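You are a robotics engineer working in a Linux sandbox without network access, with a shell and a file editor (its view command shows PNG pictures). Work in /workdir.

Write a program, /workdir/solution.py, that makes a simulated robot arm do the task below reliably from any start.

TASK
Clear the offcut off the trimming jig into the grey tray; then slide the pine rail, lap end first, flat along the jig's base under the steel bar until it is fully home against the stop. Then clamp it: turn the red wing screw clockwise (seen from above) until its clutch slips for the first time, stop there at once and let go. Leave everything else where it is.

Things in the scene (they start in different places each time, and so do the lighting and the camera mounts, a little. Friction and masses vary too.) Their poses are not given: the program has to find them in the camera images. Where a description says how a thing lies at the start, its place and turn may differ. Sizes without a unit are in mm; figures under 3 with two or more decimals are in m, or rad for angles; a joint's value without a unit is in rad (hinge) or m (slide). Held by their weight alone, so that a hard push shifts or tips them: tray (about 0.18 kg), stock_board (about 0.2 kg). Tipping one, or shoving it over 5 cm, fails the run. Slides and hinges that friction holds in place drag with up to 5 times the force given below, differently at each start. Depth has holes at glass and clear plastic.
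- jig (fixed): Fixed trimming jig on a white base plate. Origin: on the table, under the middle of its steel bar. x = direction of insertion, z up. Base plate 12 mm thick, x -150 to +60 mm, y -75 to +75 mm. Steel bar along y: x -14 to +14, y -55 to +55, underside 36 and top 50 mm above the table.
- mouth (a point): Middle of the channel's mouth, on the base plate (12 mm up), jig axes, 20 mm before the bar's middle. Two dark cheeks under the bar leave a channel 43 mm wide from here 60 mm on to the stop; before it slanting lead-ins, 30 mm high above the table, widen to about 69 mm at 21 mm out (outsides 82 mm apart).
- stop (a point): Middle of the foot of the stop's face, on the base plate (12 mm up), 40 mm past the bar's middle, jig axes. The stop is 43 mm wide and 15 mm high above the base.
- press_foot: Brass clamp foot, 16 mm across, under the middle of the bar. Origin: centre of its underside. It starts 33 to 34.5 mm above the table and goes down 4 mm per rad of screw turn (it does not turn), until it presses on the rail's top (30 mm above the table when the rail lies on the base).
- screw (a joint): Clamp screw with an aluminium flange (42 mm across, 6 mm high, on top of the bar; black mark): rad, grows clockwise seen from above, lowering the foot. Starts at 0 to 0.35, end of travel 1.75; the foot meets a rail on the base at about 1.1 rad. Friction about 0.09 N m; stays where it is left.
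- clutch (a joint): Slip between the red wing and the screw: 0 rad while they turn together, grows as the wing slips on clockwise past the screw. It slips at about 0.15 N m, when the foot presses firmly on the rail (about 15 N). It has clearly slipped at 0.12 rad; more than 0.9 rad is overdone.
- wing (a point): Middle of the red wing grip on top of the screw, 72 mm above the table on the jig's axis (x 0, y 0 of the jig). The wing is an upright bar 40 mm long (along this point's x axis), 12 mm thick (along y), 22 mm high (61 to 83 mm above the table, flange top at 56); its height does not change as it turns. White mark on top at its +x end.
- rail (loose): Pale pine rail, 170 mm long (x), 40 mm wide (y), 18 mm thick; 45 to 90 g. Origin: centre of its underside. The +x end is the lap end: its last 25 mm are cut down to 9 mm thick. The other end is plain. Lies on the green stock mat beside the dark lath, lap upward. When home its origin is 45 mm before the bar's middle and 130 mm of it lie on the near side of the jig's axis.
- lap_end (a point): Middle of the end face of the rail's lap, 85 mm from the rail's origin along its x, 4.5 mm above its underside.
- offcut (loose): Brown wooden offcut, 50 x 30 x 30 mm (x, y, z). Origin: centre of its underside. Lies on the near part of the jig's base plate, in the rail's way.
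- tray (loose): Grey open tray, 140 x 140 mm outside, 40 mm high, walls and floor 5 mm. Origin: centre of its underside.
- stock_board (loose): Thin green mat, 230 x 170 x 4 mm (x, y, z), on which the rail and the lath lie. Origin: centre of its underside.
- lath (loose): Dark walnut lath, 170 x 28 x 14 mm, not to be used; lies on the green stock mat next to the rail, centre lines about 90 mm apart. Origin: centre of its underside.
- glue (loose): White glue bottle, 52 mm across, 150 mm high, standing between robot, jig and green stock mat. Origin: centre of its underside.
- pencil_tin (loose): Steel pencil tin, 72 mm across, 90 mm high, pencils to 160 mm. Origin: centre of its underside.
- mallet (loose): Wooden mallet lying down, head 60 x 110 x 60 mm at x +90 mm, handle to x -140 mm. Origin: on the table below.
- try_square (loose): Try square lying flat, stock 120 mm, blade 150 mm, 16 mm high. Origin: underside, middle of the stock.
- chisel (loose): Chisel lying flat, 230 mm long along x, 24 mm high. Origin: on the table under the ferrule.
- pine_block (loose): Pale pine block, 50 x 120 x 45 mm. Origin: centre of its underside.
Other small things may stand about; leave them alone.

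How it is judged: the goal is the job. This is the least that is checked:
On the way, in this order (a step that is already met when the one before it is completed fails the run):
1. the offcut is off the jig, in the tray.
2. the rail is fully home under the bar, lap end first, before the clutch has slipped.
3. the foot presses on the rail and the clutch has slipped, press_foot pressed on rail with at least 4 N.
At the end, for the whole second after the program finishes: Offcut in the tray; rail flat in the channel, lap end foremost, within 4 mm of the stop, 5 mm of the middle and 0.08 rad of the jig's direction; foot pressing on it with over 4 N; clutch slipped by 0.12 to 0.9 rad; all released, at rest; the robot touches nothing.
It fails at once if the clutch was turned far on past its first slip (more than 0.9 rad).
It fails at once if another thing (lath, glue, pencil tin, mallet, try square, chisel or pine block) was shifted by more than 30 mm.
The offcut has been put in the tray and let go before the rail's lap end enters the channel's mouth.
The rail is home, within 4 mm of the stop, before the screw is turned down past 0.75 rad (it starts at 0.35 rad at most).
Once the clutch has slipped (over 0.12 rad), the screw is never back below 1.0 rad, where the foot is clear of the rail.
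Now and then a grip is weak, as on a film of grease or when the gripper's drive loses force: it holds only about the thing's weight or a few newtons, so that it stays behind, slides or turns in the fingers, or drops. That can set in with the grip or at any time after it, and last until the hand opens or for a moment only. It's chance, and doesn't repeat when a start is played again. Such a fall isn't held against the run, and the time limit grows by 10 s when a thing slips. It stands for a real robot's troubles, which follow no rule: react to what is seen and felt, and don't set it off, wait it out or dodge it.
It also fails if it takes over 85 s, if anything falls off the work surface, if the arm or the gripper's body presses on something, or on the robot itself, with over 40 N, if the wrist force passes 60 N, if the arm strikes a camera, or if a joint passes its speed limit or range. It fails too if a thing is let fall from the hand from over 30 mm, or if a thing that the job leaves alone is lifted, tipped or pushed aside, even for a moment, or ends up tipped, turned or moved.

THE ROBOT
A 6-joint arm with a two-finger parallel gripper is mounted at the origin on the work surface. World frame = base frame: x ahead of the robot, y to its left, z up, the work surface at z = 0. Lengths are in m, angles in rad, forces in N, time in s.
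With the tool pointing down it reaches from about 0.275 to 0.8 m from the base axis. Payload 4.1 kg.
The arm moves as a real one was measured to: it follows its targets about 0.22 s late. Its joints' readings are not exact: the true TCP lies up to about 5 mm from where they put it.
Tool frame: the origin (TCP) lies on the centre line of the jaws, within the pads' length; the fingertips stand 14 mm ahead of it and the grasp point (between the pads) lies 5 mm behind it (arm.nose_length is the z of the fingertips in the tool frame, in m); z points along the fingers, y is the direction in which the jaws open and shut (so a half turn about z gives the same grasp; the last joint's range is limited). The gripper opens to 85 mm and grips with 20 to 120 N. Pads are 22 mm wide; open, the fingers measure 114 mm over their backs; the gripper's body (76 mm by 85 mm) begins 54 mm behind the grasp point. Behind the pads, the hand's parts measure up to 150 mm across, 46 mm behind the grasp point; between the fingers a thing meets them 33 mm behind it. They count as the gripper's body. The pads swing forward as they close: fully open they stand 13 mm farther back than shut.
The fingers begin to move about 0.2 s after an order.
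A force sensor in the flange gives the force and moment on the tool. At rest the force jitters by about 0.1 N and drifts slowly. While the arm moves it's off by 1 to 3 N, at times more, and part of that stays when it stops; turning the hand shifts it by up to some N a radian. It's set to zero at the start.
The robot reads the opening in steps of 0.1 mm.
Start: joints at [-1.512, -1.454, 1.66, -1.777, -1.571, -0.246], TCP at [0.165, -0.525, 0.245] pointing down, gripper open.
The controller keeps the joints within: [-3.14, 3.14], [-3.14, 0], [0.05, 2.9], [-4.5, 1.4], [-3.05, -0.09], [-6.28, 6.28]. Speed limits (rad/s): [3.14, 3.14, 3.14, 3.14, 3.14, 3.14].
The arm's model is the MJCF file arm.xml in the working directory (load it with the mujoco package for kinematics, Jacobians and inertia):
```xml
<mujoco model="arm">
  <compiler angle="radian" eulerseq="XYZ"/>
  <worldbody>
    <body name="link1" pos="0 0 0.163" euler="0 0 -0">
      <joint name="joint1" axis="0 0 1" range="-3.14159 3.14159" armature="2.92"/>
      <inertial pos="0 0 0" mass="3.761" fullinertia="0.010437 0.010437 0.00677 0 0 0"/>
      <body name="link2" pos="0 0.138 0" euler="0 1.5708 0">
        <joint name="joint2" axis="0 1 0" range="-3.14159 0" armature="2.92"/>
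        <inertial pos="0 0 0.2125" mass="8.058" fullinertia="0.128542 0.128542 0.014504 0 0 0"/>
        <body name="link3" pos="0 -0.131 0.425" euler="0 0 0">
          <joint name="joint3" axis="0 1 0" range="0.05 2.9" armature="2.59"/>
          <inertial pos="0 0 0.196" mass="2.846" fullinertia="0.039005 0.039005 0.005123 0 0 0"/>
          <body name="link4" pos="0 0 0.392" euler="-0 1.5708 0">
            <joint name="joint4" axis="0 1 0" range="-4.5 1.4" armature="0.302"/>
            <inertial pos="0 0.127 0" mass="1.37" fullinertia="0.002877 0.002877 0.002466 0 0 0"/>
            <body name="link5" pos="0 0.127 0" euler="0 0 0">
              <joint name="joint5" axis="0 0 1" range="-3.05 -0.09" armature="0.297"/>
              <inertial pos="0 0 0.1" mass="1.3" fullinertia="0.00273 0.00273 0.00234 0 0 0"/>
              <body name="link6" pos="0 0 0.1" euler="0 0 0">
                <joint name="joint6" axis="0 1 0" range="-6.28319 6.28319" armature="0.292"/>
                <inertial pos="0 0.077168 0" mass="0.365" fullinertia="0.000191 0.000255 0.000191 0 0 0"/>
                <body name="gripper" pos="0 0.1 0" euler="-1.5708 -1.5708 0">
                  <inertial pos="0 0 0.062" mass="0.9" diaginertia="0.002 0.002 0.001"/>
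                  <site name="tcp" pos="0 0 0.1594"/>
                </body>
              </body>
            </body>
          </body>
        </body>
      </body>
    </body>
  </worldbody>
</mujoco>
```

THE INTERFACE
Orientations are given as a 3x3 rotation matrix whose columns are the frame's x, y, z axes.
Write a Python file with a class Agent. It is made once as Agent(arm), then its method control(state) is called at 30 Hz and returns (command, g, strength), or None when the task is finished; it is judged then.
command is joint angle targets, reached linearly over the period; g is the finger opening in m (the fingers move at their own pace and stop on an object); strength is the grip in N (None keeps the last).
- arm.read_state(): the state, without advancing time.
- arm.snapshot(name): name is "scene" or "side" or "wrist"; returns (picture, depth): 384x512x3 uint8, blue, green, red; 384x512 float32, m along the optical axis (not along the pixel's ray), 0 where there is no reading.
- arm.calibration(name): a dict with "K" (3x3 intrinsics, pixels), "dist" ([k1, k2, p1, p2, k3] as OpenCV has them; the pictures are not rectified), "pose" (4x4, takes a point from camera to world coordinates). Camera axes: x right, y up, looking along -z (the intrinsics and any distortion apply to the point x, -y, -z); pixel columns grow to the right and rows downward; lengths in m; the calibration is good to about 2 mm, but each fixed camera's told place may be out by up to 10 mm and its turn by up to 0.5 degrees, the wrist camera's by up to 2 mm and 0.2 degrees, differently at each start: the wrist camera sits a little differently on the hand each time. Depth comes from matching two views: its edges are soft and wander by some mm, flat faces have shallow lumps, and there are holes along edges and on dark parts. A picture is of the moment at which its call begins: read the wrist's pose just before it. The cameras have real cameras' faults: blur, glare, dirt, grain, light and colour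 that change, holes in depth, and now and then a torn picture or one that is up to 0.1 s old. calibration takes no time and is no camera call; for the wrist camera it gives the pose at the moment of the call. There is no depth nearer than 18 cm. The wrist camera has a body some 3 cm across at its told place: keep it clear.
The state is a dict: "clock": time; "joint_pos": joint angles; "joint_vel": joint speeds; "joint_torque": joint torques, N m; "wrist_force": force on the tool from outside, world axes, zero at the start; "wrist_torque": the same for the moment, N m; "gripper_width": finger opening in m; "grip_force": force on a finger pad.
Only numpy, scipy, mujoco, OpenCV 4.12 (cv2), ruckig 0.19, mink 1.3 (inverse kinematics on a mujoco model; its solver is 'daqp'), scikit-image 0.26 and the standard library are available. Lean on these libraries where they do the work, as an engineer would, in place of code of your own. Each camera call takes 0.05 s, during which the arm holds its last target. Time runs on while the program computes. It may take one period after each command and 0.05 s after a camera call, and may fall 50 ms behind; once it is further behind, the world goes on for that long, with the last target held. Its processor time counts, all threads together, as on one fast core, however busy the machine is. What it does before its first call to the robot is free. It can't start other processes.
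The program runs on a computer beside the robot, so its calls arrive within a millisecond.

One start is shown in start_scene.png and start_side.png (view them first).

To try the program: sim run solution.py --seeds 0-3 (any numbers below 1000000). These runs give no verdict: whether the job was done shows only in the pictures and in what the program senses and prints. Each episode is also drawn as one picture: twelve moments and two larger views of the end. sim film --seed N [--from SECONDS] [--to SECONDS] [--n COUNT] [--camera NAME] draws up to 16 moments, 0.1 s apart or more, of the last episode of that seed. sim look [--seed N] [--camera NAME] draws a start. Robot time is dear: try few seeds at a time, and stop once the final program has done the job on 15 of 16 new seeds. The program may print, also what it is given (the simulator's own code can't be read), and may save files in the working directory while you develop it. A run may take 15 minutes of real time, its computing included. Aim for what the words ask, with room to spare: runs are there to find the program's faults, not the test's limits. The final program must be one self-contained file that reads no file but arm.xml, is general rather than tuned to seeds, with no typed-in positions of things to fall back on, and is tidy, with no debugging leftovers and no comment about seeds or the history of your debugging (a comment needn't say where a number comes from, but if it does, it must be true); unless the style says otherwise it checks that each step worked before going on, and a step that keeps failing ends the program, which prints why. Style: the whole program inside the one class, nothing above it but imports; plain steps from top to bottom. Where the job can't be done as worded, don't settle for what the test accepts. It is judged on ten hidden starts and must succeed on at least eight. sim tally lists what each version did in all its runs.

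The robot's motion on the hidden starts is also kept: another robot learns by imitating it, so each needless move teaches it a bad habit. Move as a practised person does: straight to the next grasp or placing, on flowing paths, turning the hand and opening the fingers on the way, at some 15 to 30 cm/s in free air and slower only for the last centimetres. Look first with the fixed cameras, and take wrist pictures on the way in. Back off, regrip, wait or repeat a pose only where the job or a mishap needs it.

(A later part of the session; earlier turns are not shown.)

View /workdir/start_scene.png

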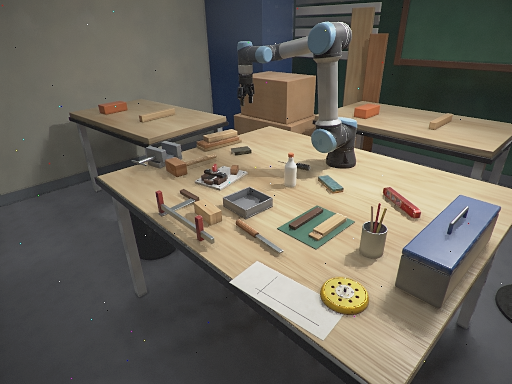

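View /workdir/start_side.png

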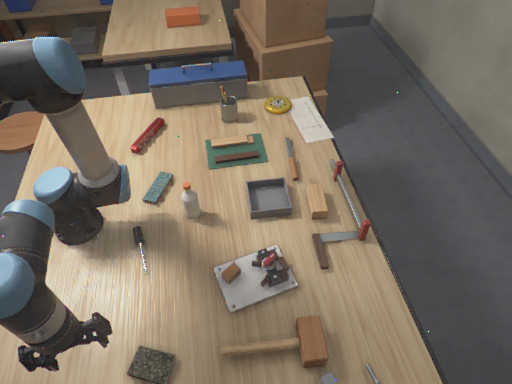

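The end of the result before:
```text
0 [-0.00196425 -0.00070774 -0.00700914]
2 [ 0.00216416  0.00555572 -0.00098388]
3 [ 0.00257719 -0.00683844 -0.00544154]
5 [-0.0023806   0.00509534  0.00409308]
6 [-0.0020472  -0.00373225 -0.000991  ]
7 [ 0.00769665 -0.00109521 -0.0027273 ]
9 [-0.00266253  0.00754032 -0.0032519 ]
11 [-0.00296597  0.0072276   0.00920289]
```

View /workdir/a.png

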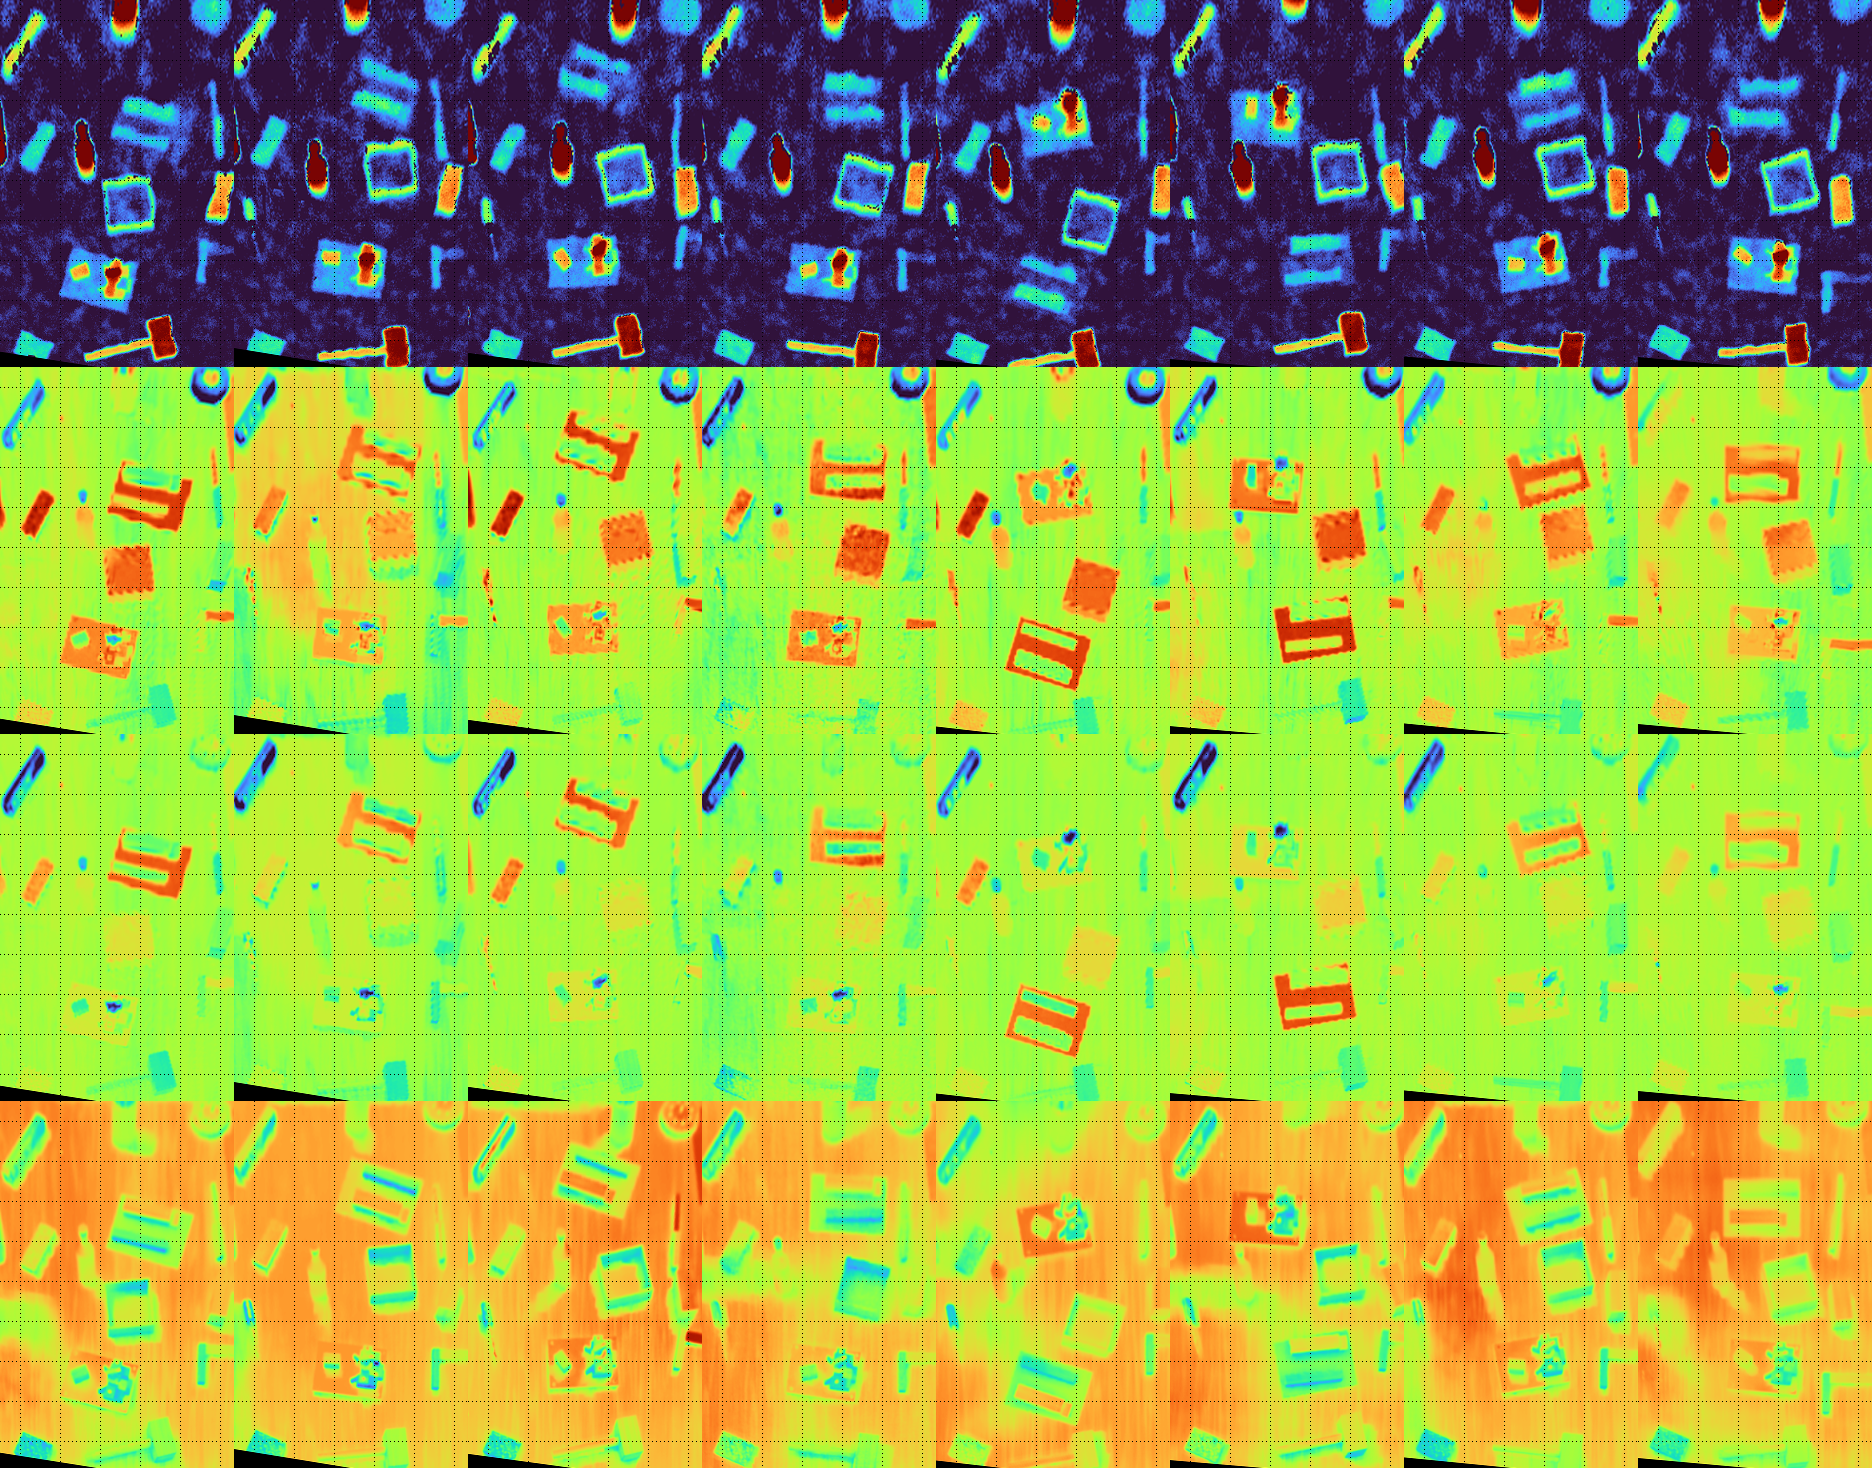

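```bash
cd /workdir; cat > k.py <<'E'
import mujoco,numpy as np,pickle
m=mujoco.MjModel.from_xml_path('arm.xml');d=mujoco.MjData(m)
D=pickle.load(open('cap/s0.pk','rb'));d.qpos[:]=D['state']['joint_pos'];mujoco.mj_forward(m,d)
R=d.site_xmat[0].reshape(3,3);p=d.site_xpos[0];T=D['wrist_cal']['pose']
np.set_printoptions(precision=4,suppress=True)
print(R,p,R.T@(T[:3,3]-p),R.T@T[:3,:3],sep='\n')
E
python k.py
cat > probe.py <<'E'
import numpy as np, pickle, mujoco, mink, ruckig
from scipy.spatial.transform import Rotation as Rot
class Agent:
    def __init__(s, arm):
        s.arm=arm; s.m=mujoco.MjModel.from_xml_path('arm.xml'); s.c=mink.Configuration(s.m)
        s.task=mink.FrameTask('tcp','site',1,1)
        st=arm.read_state(); s.c.update(st['joint_pos'])
        T=s.c.get_transform_frame_to_world('tcp','site').as_matrix()
        cam=T[:3,:3].T@(arm.calibration('wrist')['pose'][:3,3]-T[:3,3])
        s.R0=np.diag([1,-1,-1.]) if cam[0]>0 else np.diag([-1,1,-1.])
        s.p=np.r_[T[:3,3],Rot.from_matrix(T[:3,:3]@s.R0.T).as_euler('ZYX')[0]]
        s.g=.085; s.log=[]; s.pics=[]; s.gen=s.job()
    def mv(s,q,T,w=.6):
        a=s.p.copy();n=int(T*30)
        for i in range(n):
            u=(i+1)/n; s.p=a+(np.array(q)-a)*(u**3*(10-15*u+6*u*u)); yield
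        for i in range(int(w*30)): yield
    def snap(s):
        c=s.arm.calibration('wrist'); s.pics.append((*s.arm.snapshot('wrist'),c,s.p.copy()))
    def job(s):
        yield from s.mv([.39,-.27,.2,-.25],2); s.snap()
        yield from s.mv([.49,-.29,.16,-.25],1); s.snap()
        s.g=.04
        yield from s.mv([.47,-.29,.11,-.25],1); s.snap()
        yield from s.mv([.54,-.06,.2,0],1.5); s.snap()
        yield from s.mv([.58,.22,.18,-.25],1.5); s.snap()
        yield from s.mv([.58,.22,.12,-.25],.6,1); s.snap()
        pickle.dump((s.log,s.pics),open('probe.pk','wb'))
    def control(s,st):
        try: next(s.gen)
        except StopIteration: return None
        R=Rot.from_euler('Z',s.p[3]).as_matrix()@s.R0
        s.task.set_target(mink.SE3.from_rotation_and_translation(mink.SO3.from_matrix(R),s.p[:3]))
        for _ in range(3): s.c.integrate_inplace(mink.solve_ik(s.c,[s.task],1,'daqp',1e-8),1)
        s.log.append((st,s.p.copy(),s.c.q.copy()))
        return s.c.q.copy(),s.g,40
E
sim run probe.py --seeds 0
cat > v4.py <<'E'
import pickle,numpy as np,cv2
log,pics=pickle.load(open('probe.pk','rb'))
o=[]
for im,dep,cal,p in pics:
    K=cal['K'];T=cal['pose'];v,u=np.mgrid[:384,:512]
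    xy=cv2.undistortPoints(np.stack([u,v],-1).reshape(-1,1,2).astype('f4'),K,cal['dist']).reshape(384,512,2)
    P=np.stack([xy[...,0]*dep,-xy[...,1]*dep,-dep],-1)@T[:3,:3].T+T[:3,3]
    h=cv2.applyColorMap(np.clip((P[...,2]+.01)/.1*255,0,255).astype('u1'),cv2.COLORMAP_TURBO); h[dep==0]=0
    o.append(np.vstack([(255*(im/255)**.6).astype('u1'),h]))
cv2.imwrite('a.png',np.vstack([np.hstack(o[:3]),np.hstack(o[3:])]))
E
python v4.py
```

View /workdir/a.png

```text
[[ 0.3001 -0.9539 -0.    ]
 [-0.9539 -0.3001  0.    ]
 [-0.      0.     -1.    ]]
[ 0.1651 -0.5246  0.2453]
[ 0.0712 -0.0132 -0.1275]
[[-0.0012  0.9596  0.2813]
 [ 1.      0.0013 -0.0002]
 [-0.0005  0.2813 -0.9596]]
seed 0: ran (13.2 s)
  peaks (forces smoothed over 0.04 s; joint_speed as a share of its limit): {'wrist_N': 0.81, 'joint_speed': 0.28}
seed 0 drawn, picture: /workdir/pics/film_13_0.png
1 run
```

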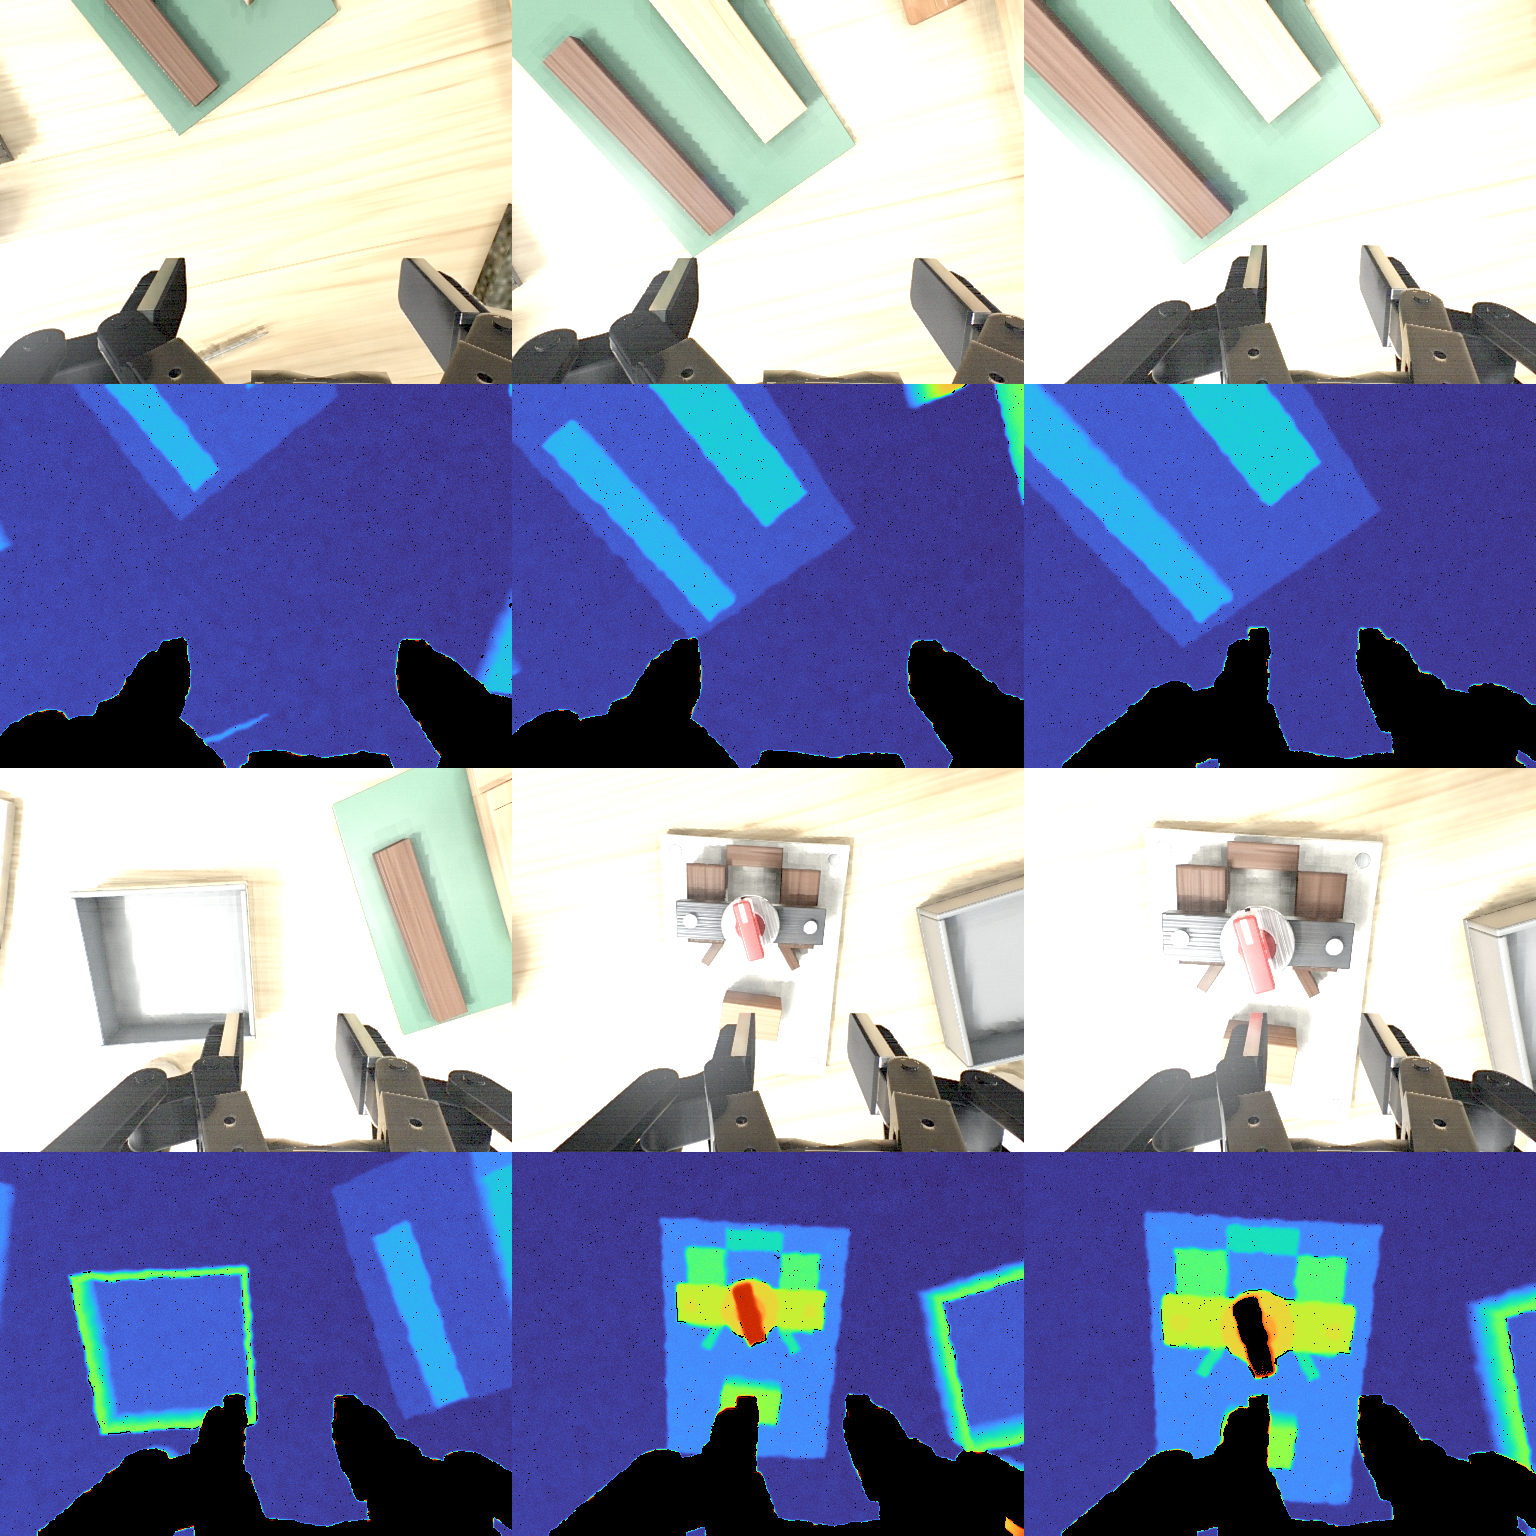

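```bash
cd /workdir; cat > v5.py <<'E'
import pickle,numpy as np,cv2,mujoco
np.set_printoptions(precision=4,suppress=True,linewidth=150)
log,pics=pickle.load(open('probe.pk','rb'))
o=[]
from scipy.interpolate import griddata
for im,dep,cal,p in pics[4:]:
    K=cal['K'];T=cal['pose'];v,u=np.mgrid[:384,:512]
    xy=cv2.undistortPoints(np.stack([u,v],-1).reshape(-1,1,2).astype('f4'),K,cal['dist']).reshape(384,512,2)
    P=np.stack([xy[...,0]*dep,-xy[...,1]*dep,-dep],-1)@T[:3,:3].T+T[:3,3]
    Q=P[dep>0];C=im[dep>0]
    m=abs(Q[:,2])<.006; print('plane',np.linalg.lstsq(np.c_[Q[m,:2]-[.6,.22],np.ones(m.sum())],Q[m,2],rcond=None)[0])
    c=Q[(Q[:,2]>.047)&(Q[:,2]<.054)&(Q[:,1]>.12)][:,:2];r=cv2.minAreaRect((c*1000).astype('f4'));print(r)
    a=np.radians((r[2]+45)%90-45);R=np.array([[np.cos(a),-np.sin(a)],[np.sin(a),np.cos(a)]])
    L=(Q[:,:2]-np.array(r[0])/1000)@R
    x,y=np.meshgrid(np.arange(-.16,.08,.0003),np.arange(.09,-.09,-.0003))
    H=griddata(L,Q[:,2],(x,y),'nearest');I=griddata(L,C,(x,y),'nearest')
    h=cv2.applyColorMap(np.clip((H)/.09*255,0,255).astype('u1'),cv2.COLORMAP_TURBO)
    for k in np.arange(0,800,33.333): h[::3,int(k)]=255
    for k in np.arange(0,600,33.333): h[int(k),::3]=255
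    o.append(np.vstack([I,h]))
    for q in [(-.06,0),(0,.03),(.027,.035),(.046,0),(0,0),(0,.017),(-.033,.033)]: print(q,np.median(Q[np.hypot(*(L-q).T)<.003,2]))
cv2.imwrite('a.png',np.hstack(o))
m=mujoco.MjModel.from_xml_path('arm.xml');d=mujoco.MjData(m)
for i,(st,p,q) in enumerate(log):
    d.qpos[:]=st['joint_pos'];mujoco.mj_kinematics(m,d)
    if i%4==0: print(round(st['clock'],2),p[:3],d.site_xpos[0],st['wrist_force'].round(1),st['wrist_torque'].round(3),st['gripper_width'])
t=np.array([l[0]['clock'] for l in log]);Q=np.array([l[2] for l in log]);A=np.array([l[0]['joint_pos'] for l in log])
from scipy.optimize import least_squares
from scipy.signal import lsim
tt=np.arange(t[0],t[-1],.002)
for j in [0,1,2,5]:
  def f(x):
    u=np.interp(tt-x[0],t+1/30,Q[:,j]);y=lsim(([1],[x[2]**2,x[1],1]),u-u[0],tt-tt[0])[1]+u[0]
    return np.interp(t,tt,y)-A[:,j]
  r=least_squares(f,[.1,.1,.03]);print(j,r.x,r.fun.std())
E
python v5.py
```

View /workdir/a.png

```text
plane [-0.0066 -0.0019 -0.0038]
((532.9607543945312, 274.9801330566406), (133.8086395263672, 209.1551513671875), 75.60961151123047)
(-0.06, 0) nan
(0, 0.03) 0.007896003164429288
(0.027, 0.035) 0.007594859748043276
(0.046, 0) 0.007596748189281632
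(0, 0) 0.03949283952958599
(0, 0.017) 0.009828814623156379
(-0.033, 0.033) 0.008453553872607988
plane [-0.0062  0.0002 -0.004 ]
((569.1612548828125, 277.01397705078125), (177.8905029296875, 136.59271240234375), 78.4529037475586)
(-0.06, 0) nan
(0, 0.03) 0.008085666954778387
(0.027, 0.035) 0.009396607392732376
(0.046, 0) 0.04583731037110392
(0, 0) 0.00810685913879751
(0, 0.017) 0.00830152298381627
(-0.033, 0.033) 0.008261609542774967
0.0 [ 0.1651 -0.5246  0.2453] [ 0.1651 -0.5246  0.2453] [0. 0. 0.] [-0.    -0.001  0.001] 0.08535
0.13 [ 0.1662 -0.5233  0.2451] [ 0.1651 -0.5246  0.2453] [-0.2 -0.2  0.1] [-0.018 -0.004 -0.019] 0.08535
0.27 [ 0.171  -0.5179  0.2441] [ 0.1655 -0.5241  0.2452] [-0.3 -0.6 -0.1] [-0.03   0.013 -0.003] 0.08504999999999999
0.4 [ 0.1811 -0.5064  0.2421] [ 0.1679 -0.5214  0.2447] [-0.9 -0.5  0.4] [-0.053  0.052  0.013] 0.08504999999999999
0.53 [ 0.1969 -0.4885  0.2389] [ 0.1741 -0.5144  0.2435] [-1.2  0.  -0.7] [-0.077  0.067  0.007] 0.08504999999999999
0.67 [ 0.218  -0.4647  0.2346] [ 0.1854 -0.5019  0.2412] [-1.8 -0.3  0.2] [-0.073  0.094  0.007] 0.08504999999999999
0.8 [ 0.243  -0.4364  0.2296] [ 0.2021 -0.4835  0.238 ] [-2.5 -0.3 -0.4] [-0.053  0.12   0.003] 0.08504999999999999
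0.93 [ 0.2705 -0.4053  0.2241] [ 0.2236 -0.4597  0.2338] [-3.  -0.7 -1.1] [-0.05   0.14  -0.003] 0.08504999999999999
1.07 [ 0.2985 -0.3736  0.2184] [ 0.2488 -0.4318  0.2288] [-3.6  0.6  0. ] [-0.034  0.117  0.017] 0.08504999999999999
1.2 [ 0.325  -0.3436  0.2131] [ 0.2758 -0.4016  0.2234] [-3.3  0.3 -0.6] [-0.014  0.155  0.011] 0.08504999999999999
1.33 [ 0.3482 -0.3173  0.2084] [ 0.3029 -0.3711  0.2179] [-5.9 -0.4 -0.4] [-0.001  0.15   0.015] 0.08504999999999999
1.47 [ 0.3667 -0.2964  0.2047] [ 0.328  -0.3424  0.2128] [-5.6 -0.8 -0.3] [-0.013  0.18   0.041] 0.08504999999999999
1.6 [ 0.3797 -0.2817  0.2021] [ 0.3498 -0.3173  0.2083] [-6.  -0.3 -0.3] [-0.007  0.167  0.019] 0.08504999999999999
1.73 [ 0.387  -0.2734  0.2006] [ 0.3668 -0.2974  0.2048] [-5.8 -1.1 -0.3] [-0.013  0.18   0.038] 0.08504999999999999
1.87 [ 0.3897 -0.2703  0.2001] [ 0.3786 -0.2835  0.2024] [-6.6 -1.6 -0.4] [-0.017  0.202  0.044] 0.08504999999999999
2.0 [ 0.39 -0.27  0.2 ] [ 0.3855 -0.2754  0.2009] [-7.2 -2.2 -0.3] [-0.054  0.235  0.056] 0.08504999999999999
2.13 [ 0.39 -0.27  0.2 ] [ 0.3885 -0.2718  0.2003] [-7.4 -2.2 -0.4] [-0.049  0.24   0.036] 0.08504999999999999
2.27 [ 0.39 -0.27  0.2 ] [ 0.3895 -0.2706  0.2001] [-7.9 -2.5  0.1] [-0.073  0.275  0.054] 0.08504999999999999
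2.4 [ 0.39 -0.27  0.2 ] [ 0.3899 -0.2702  0.2   ] [-7.7 -2.3 -0.4] [-0.083  0.263  0.056] 0.08504999999999999
2.53 [ 0.39 -0.27  0.2 ] [ 0.39   -0.2701  0.2   ] [-7.9 -2.6 -0.2] [-0.079  0.258  0.07 ] 0.08504999999999999
2.72 [ 0.3909 -0.2702  0.1997] [ 0.39 -0.27  0.2 ] [-7.5 -2.3 -0.4] [-0.084  0.259  0.053] 0.08504999999999999
2.85 [ 0.3987 -0.2717  0.1965] [ 0.3903 -0.2701  0.1999] [-7.9 -2.8 -0.2] [-0.089  0.286  0.046] 0.08504999999999999
2.98 [ 0.4162 -0.2752  0.1895] [ 0.3938 -0.2708  0.1985] [-8.1 -2.2  0.2] [-0.049  0.328  0.066] 0.08504999999999999
3.12 [ 0.44 -0.28  0.18] [ 0.4042 -0.273   0.1946] [-7.8 -2.1 -0.2] [-0.063  0.335  0.057] 0.08504999999999999
3.25 [ 0.4638 -0.2848  0.1705] [ 0.4219 -0.2768  0.1877] [-7.7 -2.3  0.5] [-0.056  0.309  0.06 ] 0.08504999999999999
3.38 [ 0.4813 -0.2883  0.1635] [ 0.4437 -0.2813  0.1791] [-7.5 -2.2 -0.4] [-0.058  0.25   0.069] 0.08504999999999999
3.52 [ 0.4891 -0.2898  0.1603] [ 0.4643 -0.2853  0.1707] [-7.  -2.  -0.7] [-0.081  0.219  0.051] 0.08504999999999999
3.65 [ 0.49 -0.29  0.16] [ 0.4789 -0.288   0.1646] [-7.4 -2.  -0.5] [-0.081  0.202  0.041] 0.08504999999999999
3.78 [ 0.49 -0.29  0.16] [ 0.4861 -0.2893  0.1615] [-7.2 -2.7  0.1] [-0.089  0.216  0.066] 0.08504999999999999
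3.92 [ 0.49 -0.29  0.16] [ 0.4887 -0.2898  0.1605] [-7.5 -2.  -0.4] [-0.062  0.243  0.053] 0.08504999999999999
4.05 [ 0.49 -0.29  0.16] [ 0.4896 -0.2899  0.1601] [-7.8 -1.9 -0.1] [-0.06   0.279  0.043] 0.08504999999999999
4.18 [ 0.49 -0.29  0.16] [ 0.4899 -0.29    0.16  ] [-7.7 -1.9 -0.2] [-0.057  0.255  0.054] 0.08504999999999999
4.37 [ 0.4898 -0.29    0.1596] [ 0.49 -0.29  0.16] [-7.6 -1.8 -0.1] [-0.068  0.267  0.059] 0.08504999999999999
4.5 [ 0.4883 -0.29    0.1557] [ 0.4899 -0.29    0.1599] [-7.3 -2.   0.2] [-0.065  0.255  0.035] 0.08504999999999999
4.63 [ 0.4848 -0.29    0.1469] [ 0.4893 -0.29    0.1581] [-7.3 -1.9  0.4] [-0.07   0.243  0.048] 0.0681
4.77 [ 0.48  -0.29   0.135] [ 0.4872 -0.2901  0.153 ] [-7.4 -2.7  0.4] [-0.08   0.233  0.045] 0.0486
4.9 [ 0.4752 -0.29    0.1231] [ 0.4837 -0.2901  0.144 ] [-6.8 -2.4  0.4] [-0.067  0.239  0.052] 0.040049999999999995
5.03 [ 0.4717 -0.29    0.1143] [ 0.4793 -0.2901  0.133 ] [-6.6 -2.4  0.3] [-0.073  0.244  0.046] 0.040049999999999995
5.17 [ 0.4702 -0.29    0.1104] [ 0.4752 -0.2901  0.1227] [-7.6 -3.3 -0. ] [-0.085  0.248  0.04 ] 0.040049999999999995
5.3 [ 0.47 -0.29  0.11] [ 0.4722 -0.29    0.1154] [-6.6 -2.  -0.6] [-0.075  0.247  0.046] 0.040049999999999995
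5.43 [ 0.47 -0.29  0.11] [ 0.4708 -0.29    0.1119] [-7.1 -2.5 -0.1] [-0.099  0.241  0.029] 0.040049999999999995
5.57 [ 0.47 -0.29  0.11] [ 0.4702 -0.29    0.1106] [-7.1 -2.5  0.2] [-0.079  0.245  0.054] 0.040049999999999995
5.7 [ 0.47 -0.29  0.11] [ 0.4701 -0.29    0.1102] [-7.2 -2.3  0. ] [-0.084  0.233  0.054] 0.040049999999999995
5.83 [ 0.47 -0.29  0.11] [ 0.47   -0.29    0.1101] [-7.  -2.2  0. ] [-0.071  0.255  0.048] 0.040049999999999995
6.02 [ 0.4702 -0.2894  0.1102] [ 0.47 -0.29  0.11] [-7.  -2.1  0.1] [-0.065  0.238  0.042] 0.040049999999999995
6.15 [ 0.4721 -0.2832  0.1126] [ 0.4701 -0.2897  0.1101] [-6.8 -2.4 -0. ] [-0.099  0.237  0.049] 0.040049999999999995
6.28 [ 0.4768 -0.2675  0.1188] [ 0.4709 -0.2871  0.1111] [-7.9 -2.9 -0.5] [-0.153  0.262  0.051] 0.040049999999999995
6.42 [ 0.4847 -0.2417  0.1289] [ 0.4736 -0.2782  0.1146] [-8.5 -3.2 -1. ] [-0.186  0.299  0.06 ] 0.040049999999999995
6.55 [ 0.495  -0.208   0.1421] [ 0.4792 -0.2606  0.1215] [-8.6 -4.1 -0.8] [-0.175  0.301  0.051] 0.040049999999999995
6.68 [ 0.5065 -0.1702  0.1569] [ 0.4876 -0.2344  0.1318] [-6.5 -3.7 -0.1] [-0.176  0.277  0.04 ] 0.040049999999999995
6.82 [ 0.5178 -0.133   0.1714] [ 0.4981 -0.2015  0.1447] [-7.5 -3.9 -0.7] [-0.169  0.263  0.06 ] 0.040049999999999995
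6.95 [ 0.5275 -0.101   0.184 ] [ 0.5093 -0.1656  0.1588] [-8.4 -3.4  0.3] [-0.108  0.266  0.078] 0.040049999999999995
7.08 [ 0.5347 -0.0776  0.1931] [ 0.5199 -0.1308  0.1724] [-7.7 -3.2 -0. ] [-0.069  0.264  0.068] 0.040049999999999995
7.22 [ 0.5387 -0.0644  0.1983] [ 0.5286 -0.1013  0.184 ] [-8.3 -2.7 -0.1] [-0.059  0.26   0.075] 0.040049999999999995
7.35 [ 0.5399 -0.0602  0.1999] [ 0.5346 -0.08    0.1923] [-7.5 -3.3  0.6] [-0.059  0.268  0.072] 0.040049999999999995
7.48 [ 0.54 -0.06  0.2 ] [ 0.538  -0.0677  0.1971] [-8.  -3.3 -0.1] [-0.072  0.263  0.069] 0.040049999999999995
7.62 [ 0.54 -0.06  0.2 ] [ 0.5393 -0.0626  0.199 ] [-8.1 -3.8 -0.3] [-0.112  0.272  0.062] 0.040049999999999995
7.75 [ 0.54 -0.06  0.2 ] [ 0.5398 -0.0608  0.1997] [-8.3 -3.8 -0.6] [-0.136  0.279  0.062] 0.040049999999999995
7.88 [ 0.54 -0.06  0.2 ] [ 0.5399 -0.0602  0.1999] [-8.1 -4.3 -0.1] [-0.14   0.283  0.072] 0.040049999999999995
8.02 [ 0.54 -0.06  0.2 ] [ 0.54   -0.0601  0.2   ] [-8.1 -4.2 -0.1] [-0.154  0.282  0.065] 0.040049999999999995
8.2 [ 0.5402 -0.0583  0.1999] [ 0.54 -0.06  0.2 ] [-7.9 -4.1 -0.3] [-0.163  0.282  0.059] 0.040049999999999995
8.33 [ 0.5417 -0.0482  0.1992] [ 0.5401 -0.0594  0.1999] [-8.2 -5.1  0.2] [-0.186  0.3    0.068] 0.040049999999999995
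8.47 [ 0.5449 -0.0259  0.1976] [ 0.5408 -0.0546  0.1996] [-8.5 -5.  -0.2] [-0.232  0.285  0.068] 0.040049999999999995
8.6 [0.5498 0.0083 0.1951] [ 0.5429 -0.0413  0.1987] [-8.  -5.6 -0.4] [-0.261  0.295  0.064] 0.040049999999999995
8.73 [0.5559 0.0511 0.1921] [ 0.5466 -0.0172  0.197 ] [-7.2 -4.4  0.3] [-0.216  0.288  0.048] 0.040049999999999995
8.87 [0.5625 0.0974 0.1888] [0.552  0.017  0.1945] [-8.8 -4.2 -1.2] [-0.2    0.302  0.056] 0.040049999999999995
9.0 [0.5688 0.1417 0.1856] [0.5584 0.0584 0.1916] [-8.3 -4.6  0.6] [-0.157  0.275  0.063] 0.040049999999999995
9.13 [0.5741 0.1784 0.183 ] [0.5649 0.1022 0.1886] [-7.4 -3.4  0.4] [-0.084  0.266  0.063] 0.040049999999999995
9.27 [0.5777 0.2038 0.1812] [0.5706 0.1434 0.1857] [-6.8 -2.5  0. ] [-0.024  0.256  0.046] 0.040049999999999995
9.4 [0.5795 0.2168 0.1802] [0.575  0.1771 0.1832] [-8.1 -2.6  0.6] [-0.019  0.255  0.034] 0.040049999999999995
9.53 [0.58 0.22 0.18] [0.5778 0.2004 0.1815] [-6.8 -2.1 -0.4] [-0.007  0.25   0.058] 0.040049999999999995
9.67 [0.58 0.22 0.18] [0.5792 0.2128 0.1805] [-7.4 -2.9  0.4] [-0.039  0.26   0.048] 0.040049999999999995
9.8 [0.58 0.22 0.18] [0.5797 0.2177 0.1801] [-7.1 -2.4 -0. ] [-0.073  0.247  0.056] 0.040049999999999995
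9.93 [0.58 0.22 0.18] [0.5799 0.2193 0.18  ] [-7.6 -2.7  0.2] [-0.098  0.241  0.047] 0.040049999999999995
10.07 [0.58 0.22 0.18] [0.58   0.2198 0.18  ] [-7.4 -3.   0.2] [-0.093  0.258  0.046] 0.040049999999999995
10.2 [0.58   0.22   0.1799] [0.58   0.2199 0.18  ] [-7.3 -2.8  0.2] [-0.092  0.245  0.046] 0.040049999999999995
10.38 [0.58   0.22   0.1719] [0.58   0.22   0.1799] [-7.4 -2.8  0.3] [-0.105  0.234  0.048] 0.040049999999999995
10.52 [0.58 0.22 0.15] [0.5801 0.22   0.1769] [-7.4 -2.4  0.7] [-0.079  0.27   0.024] 0.040049999999999995
10.65 [0.58   0.22   0.1281] [0.5803 0.2201 0.1648] [-6.8 -2.6  1.4] [-0.075  0.243  0.061] 0.040049999999999995
10.78 [0.58   0.22   0.1201] [0.5803 0.2201 0.1457] [-7.7 -2.8  0.2] [-0.062  0.246  0.06 ] 0.040049999999999995
10.92 [0.58 0.22 0.12] [0.5801 0.22   0.1303] [-6.7 -2.4 -0.7] [-0.07   0.238  0.064] 0.040049999999999995
11.05 [0.58 0.22 0.12] [0.58   0.22   0.1234] [-6.8 -2.2  0. ] [-0.089  0.247  0.055] 0.040049999999999995
11.18 [0.58 0.22 0.12] [0.58   0.22   0.1211] [-7.4 -2.2 -0.3] [-0.085  0.258  0.051] 0.040049999999999995
11.32 [0.58 0.22 0.12] [0.58   0.22   0.1203] [-7.7 -2.5 -0.2] [-0.076  0.258  0.06 ] 0.040049999999999995
11.45 [0.58 0.22 0.12] [0.58   0.22   0.1201] [-7.7 -2.2 -0. ] [-0.092  0.263  0.047] 0.040049999999999995
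11.58 [0.58 0.22 0.12] [0.58 0.22 0.12] [-7.4 -2.3 -0.1] [-0.084  0.26   0.063] 0.040049999999999995
11.72 [0.58 0.22 0.12] [0.58 0.22 0.12] [-7.6 -2.2 -0. ] [-0.074  0.27   0.057] 0.040049999999999995
0 [0.044  0.1733 0.0828] 2.9364027473754e-05
1 [0.0444 0.173  0.0826] 5.6346243211073194e-05
2 [0.0433 0.1741 0.0824] 3.8947499718001806e-05
5 [0.0386 0.1787 0.0858] 1.4770659526505357e-05
numpy/_core/fromnumeric.py:3860: RuntimeWarning: Mean of empty slice.
  return _methods._mean(a, axis=axis, dtype=dtype,
numpy/_core/_methods.py:144: RuntimeWarning: invalid value encountered in scalar divide
  ret = ret.dtype.type(ret / rcount)
[ WARN:0@2.804] global loadsave.cpp:1063 imwrite_ Unsupported depth image for selected encoder is fallbacked to CV_8U.
```

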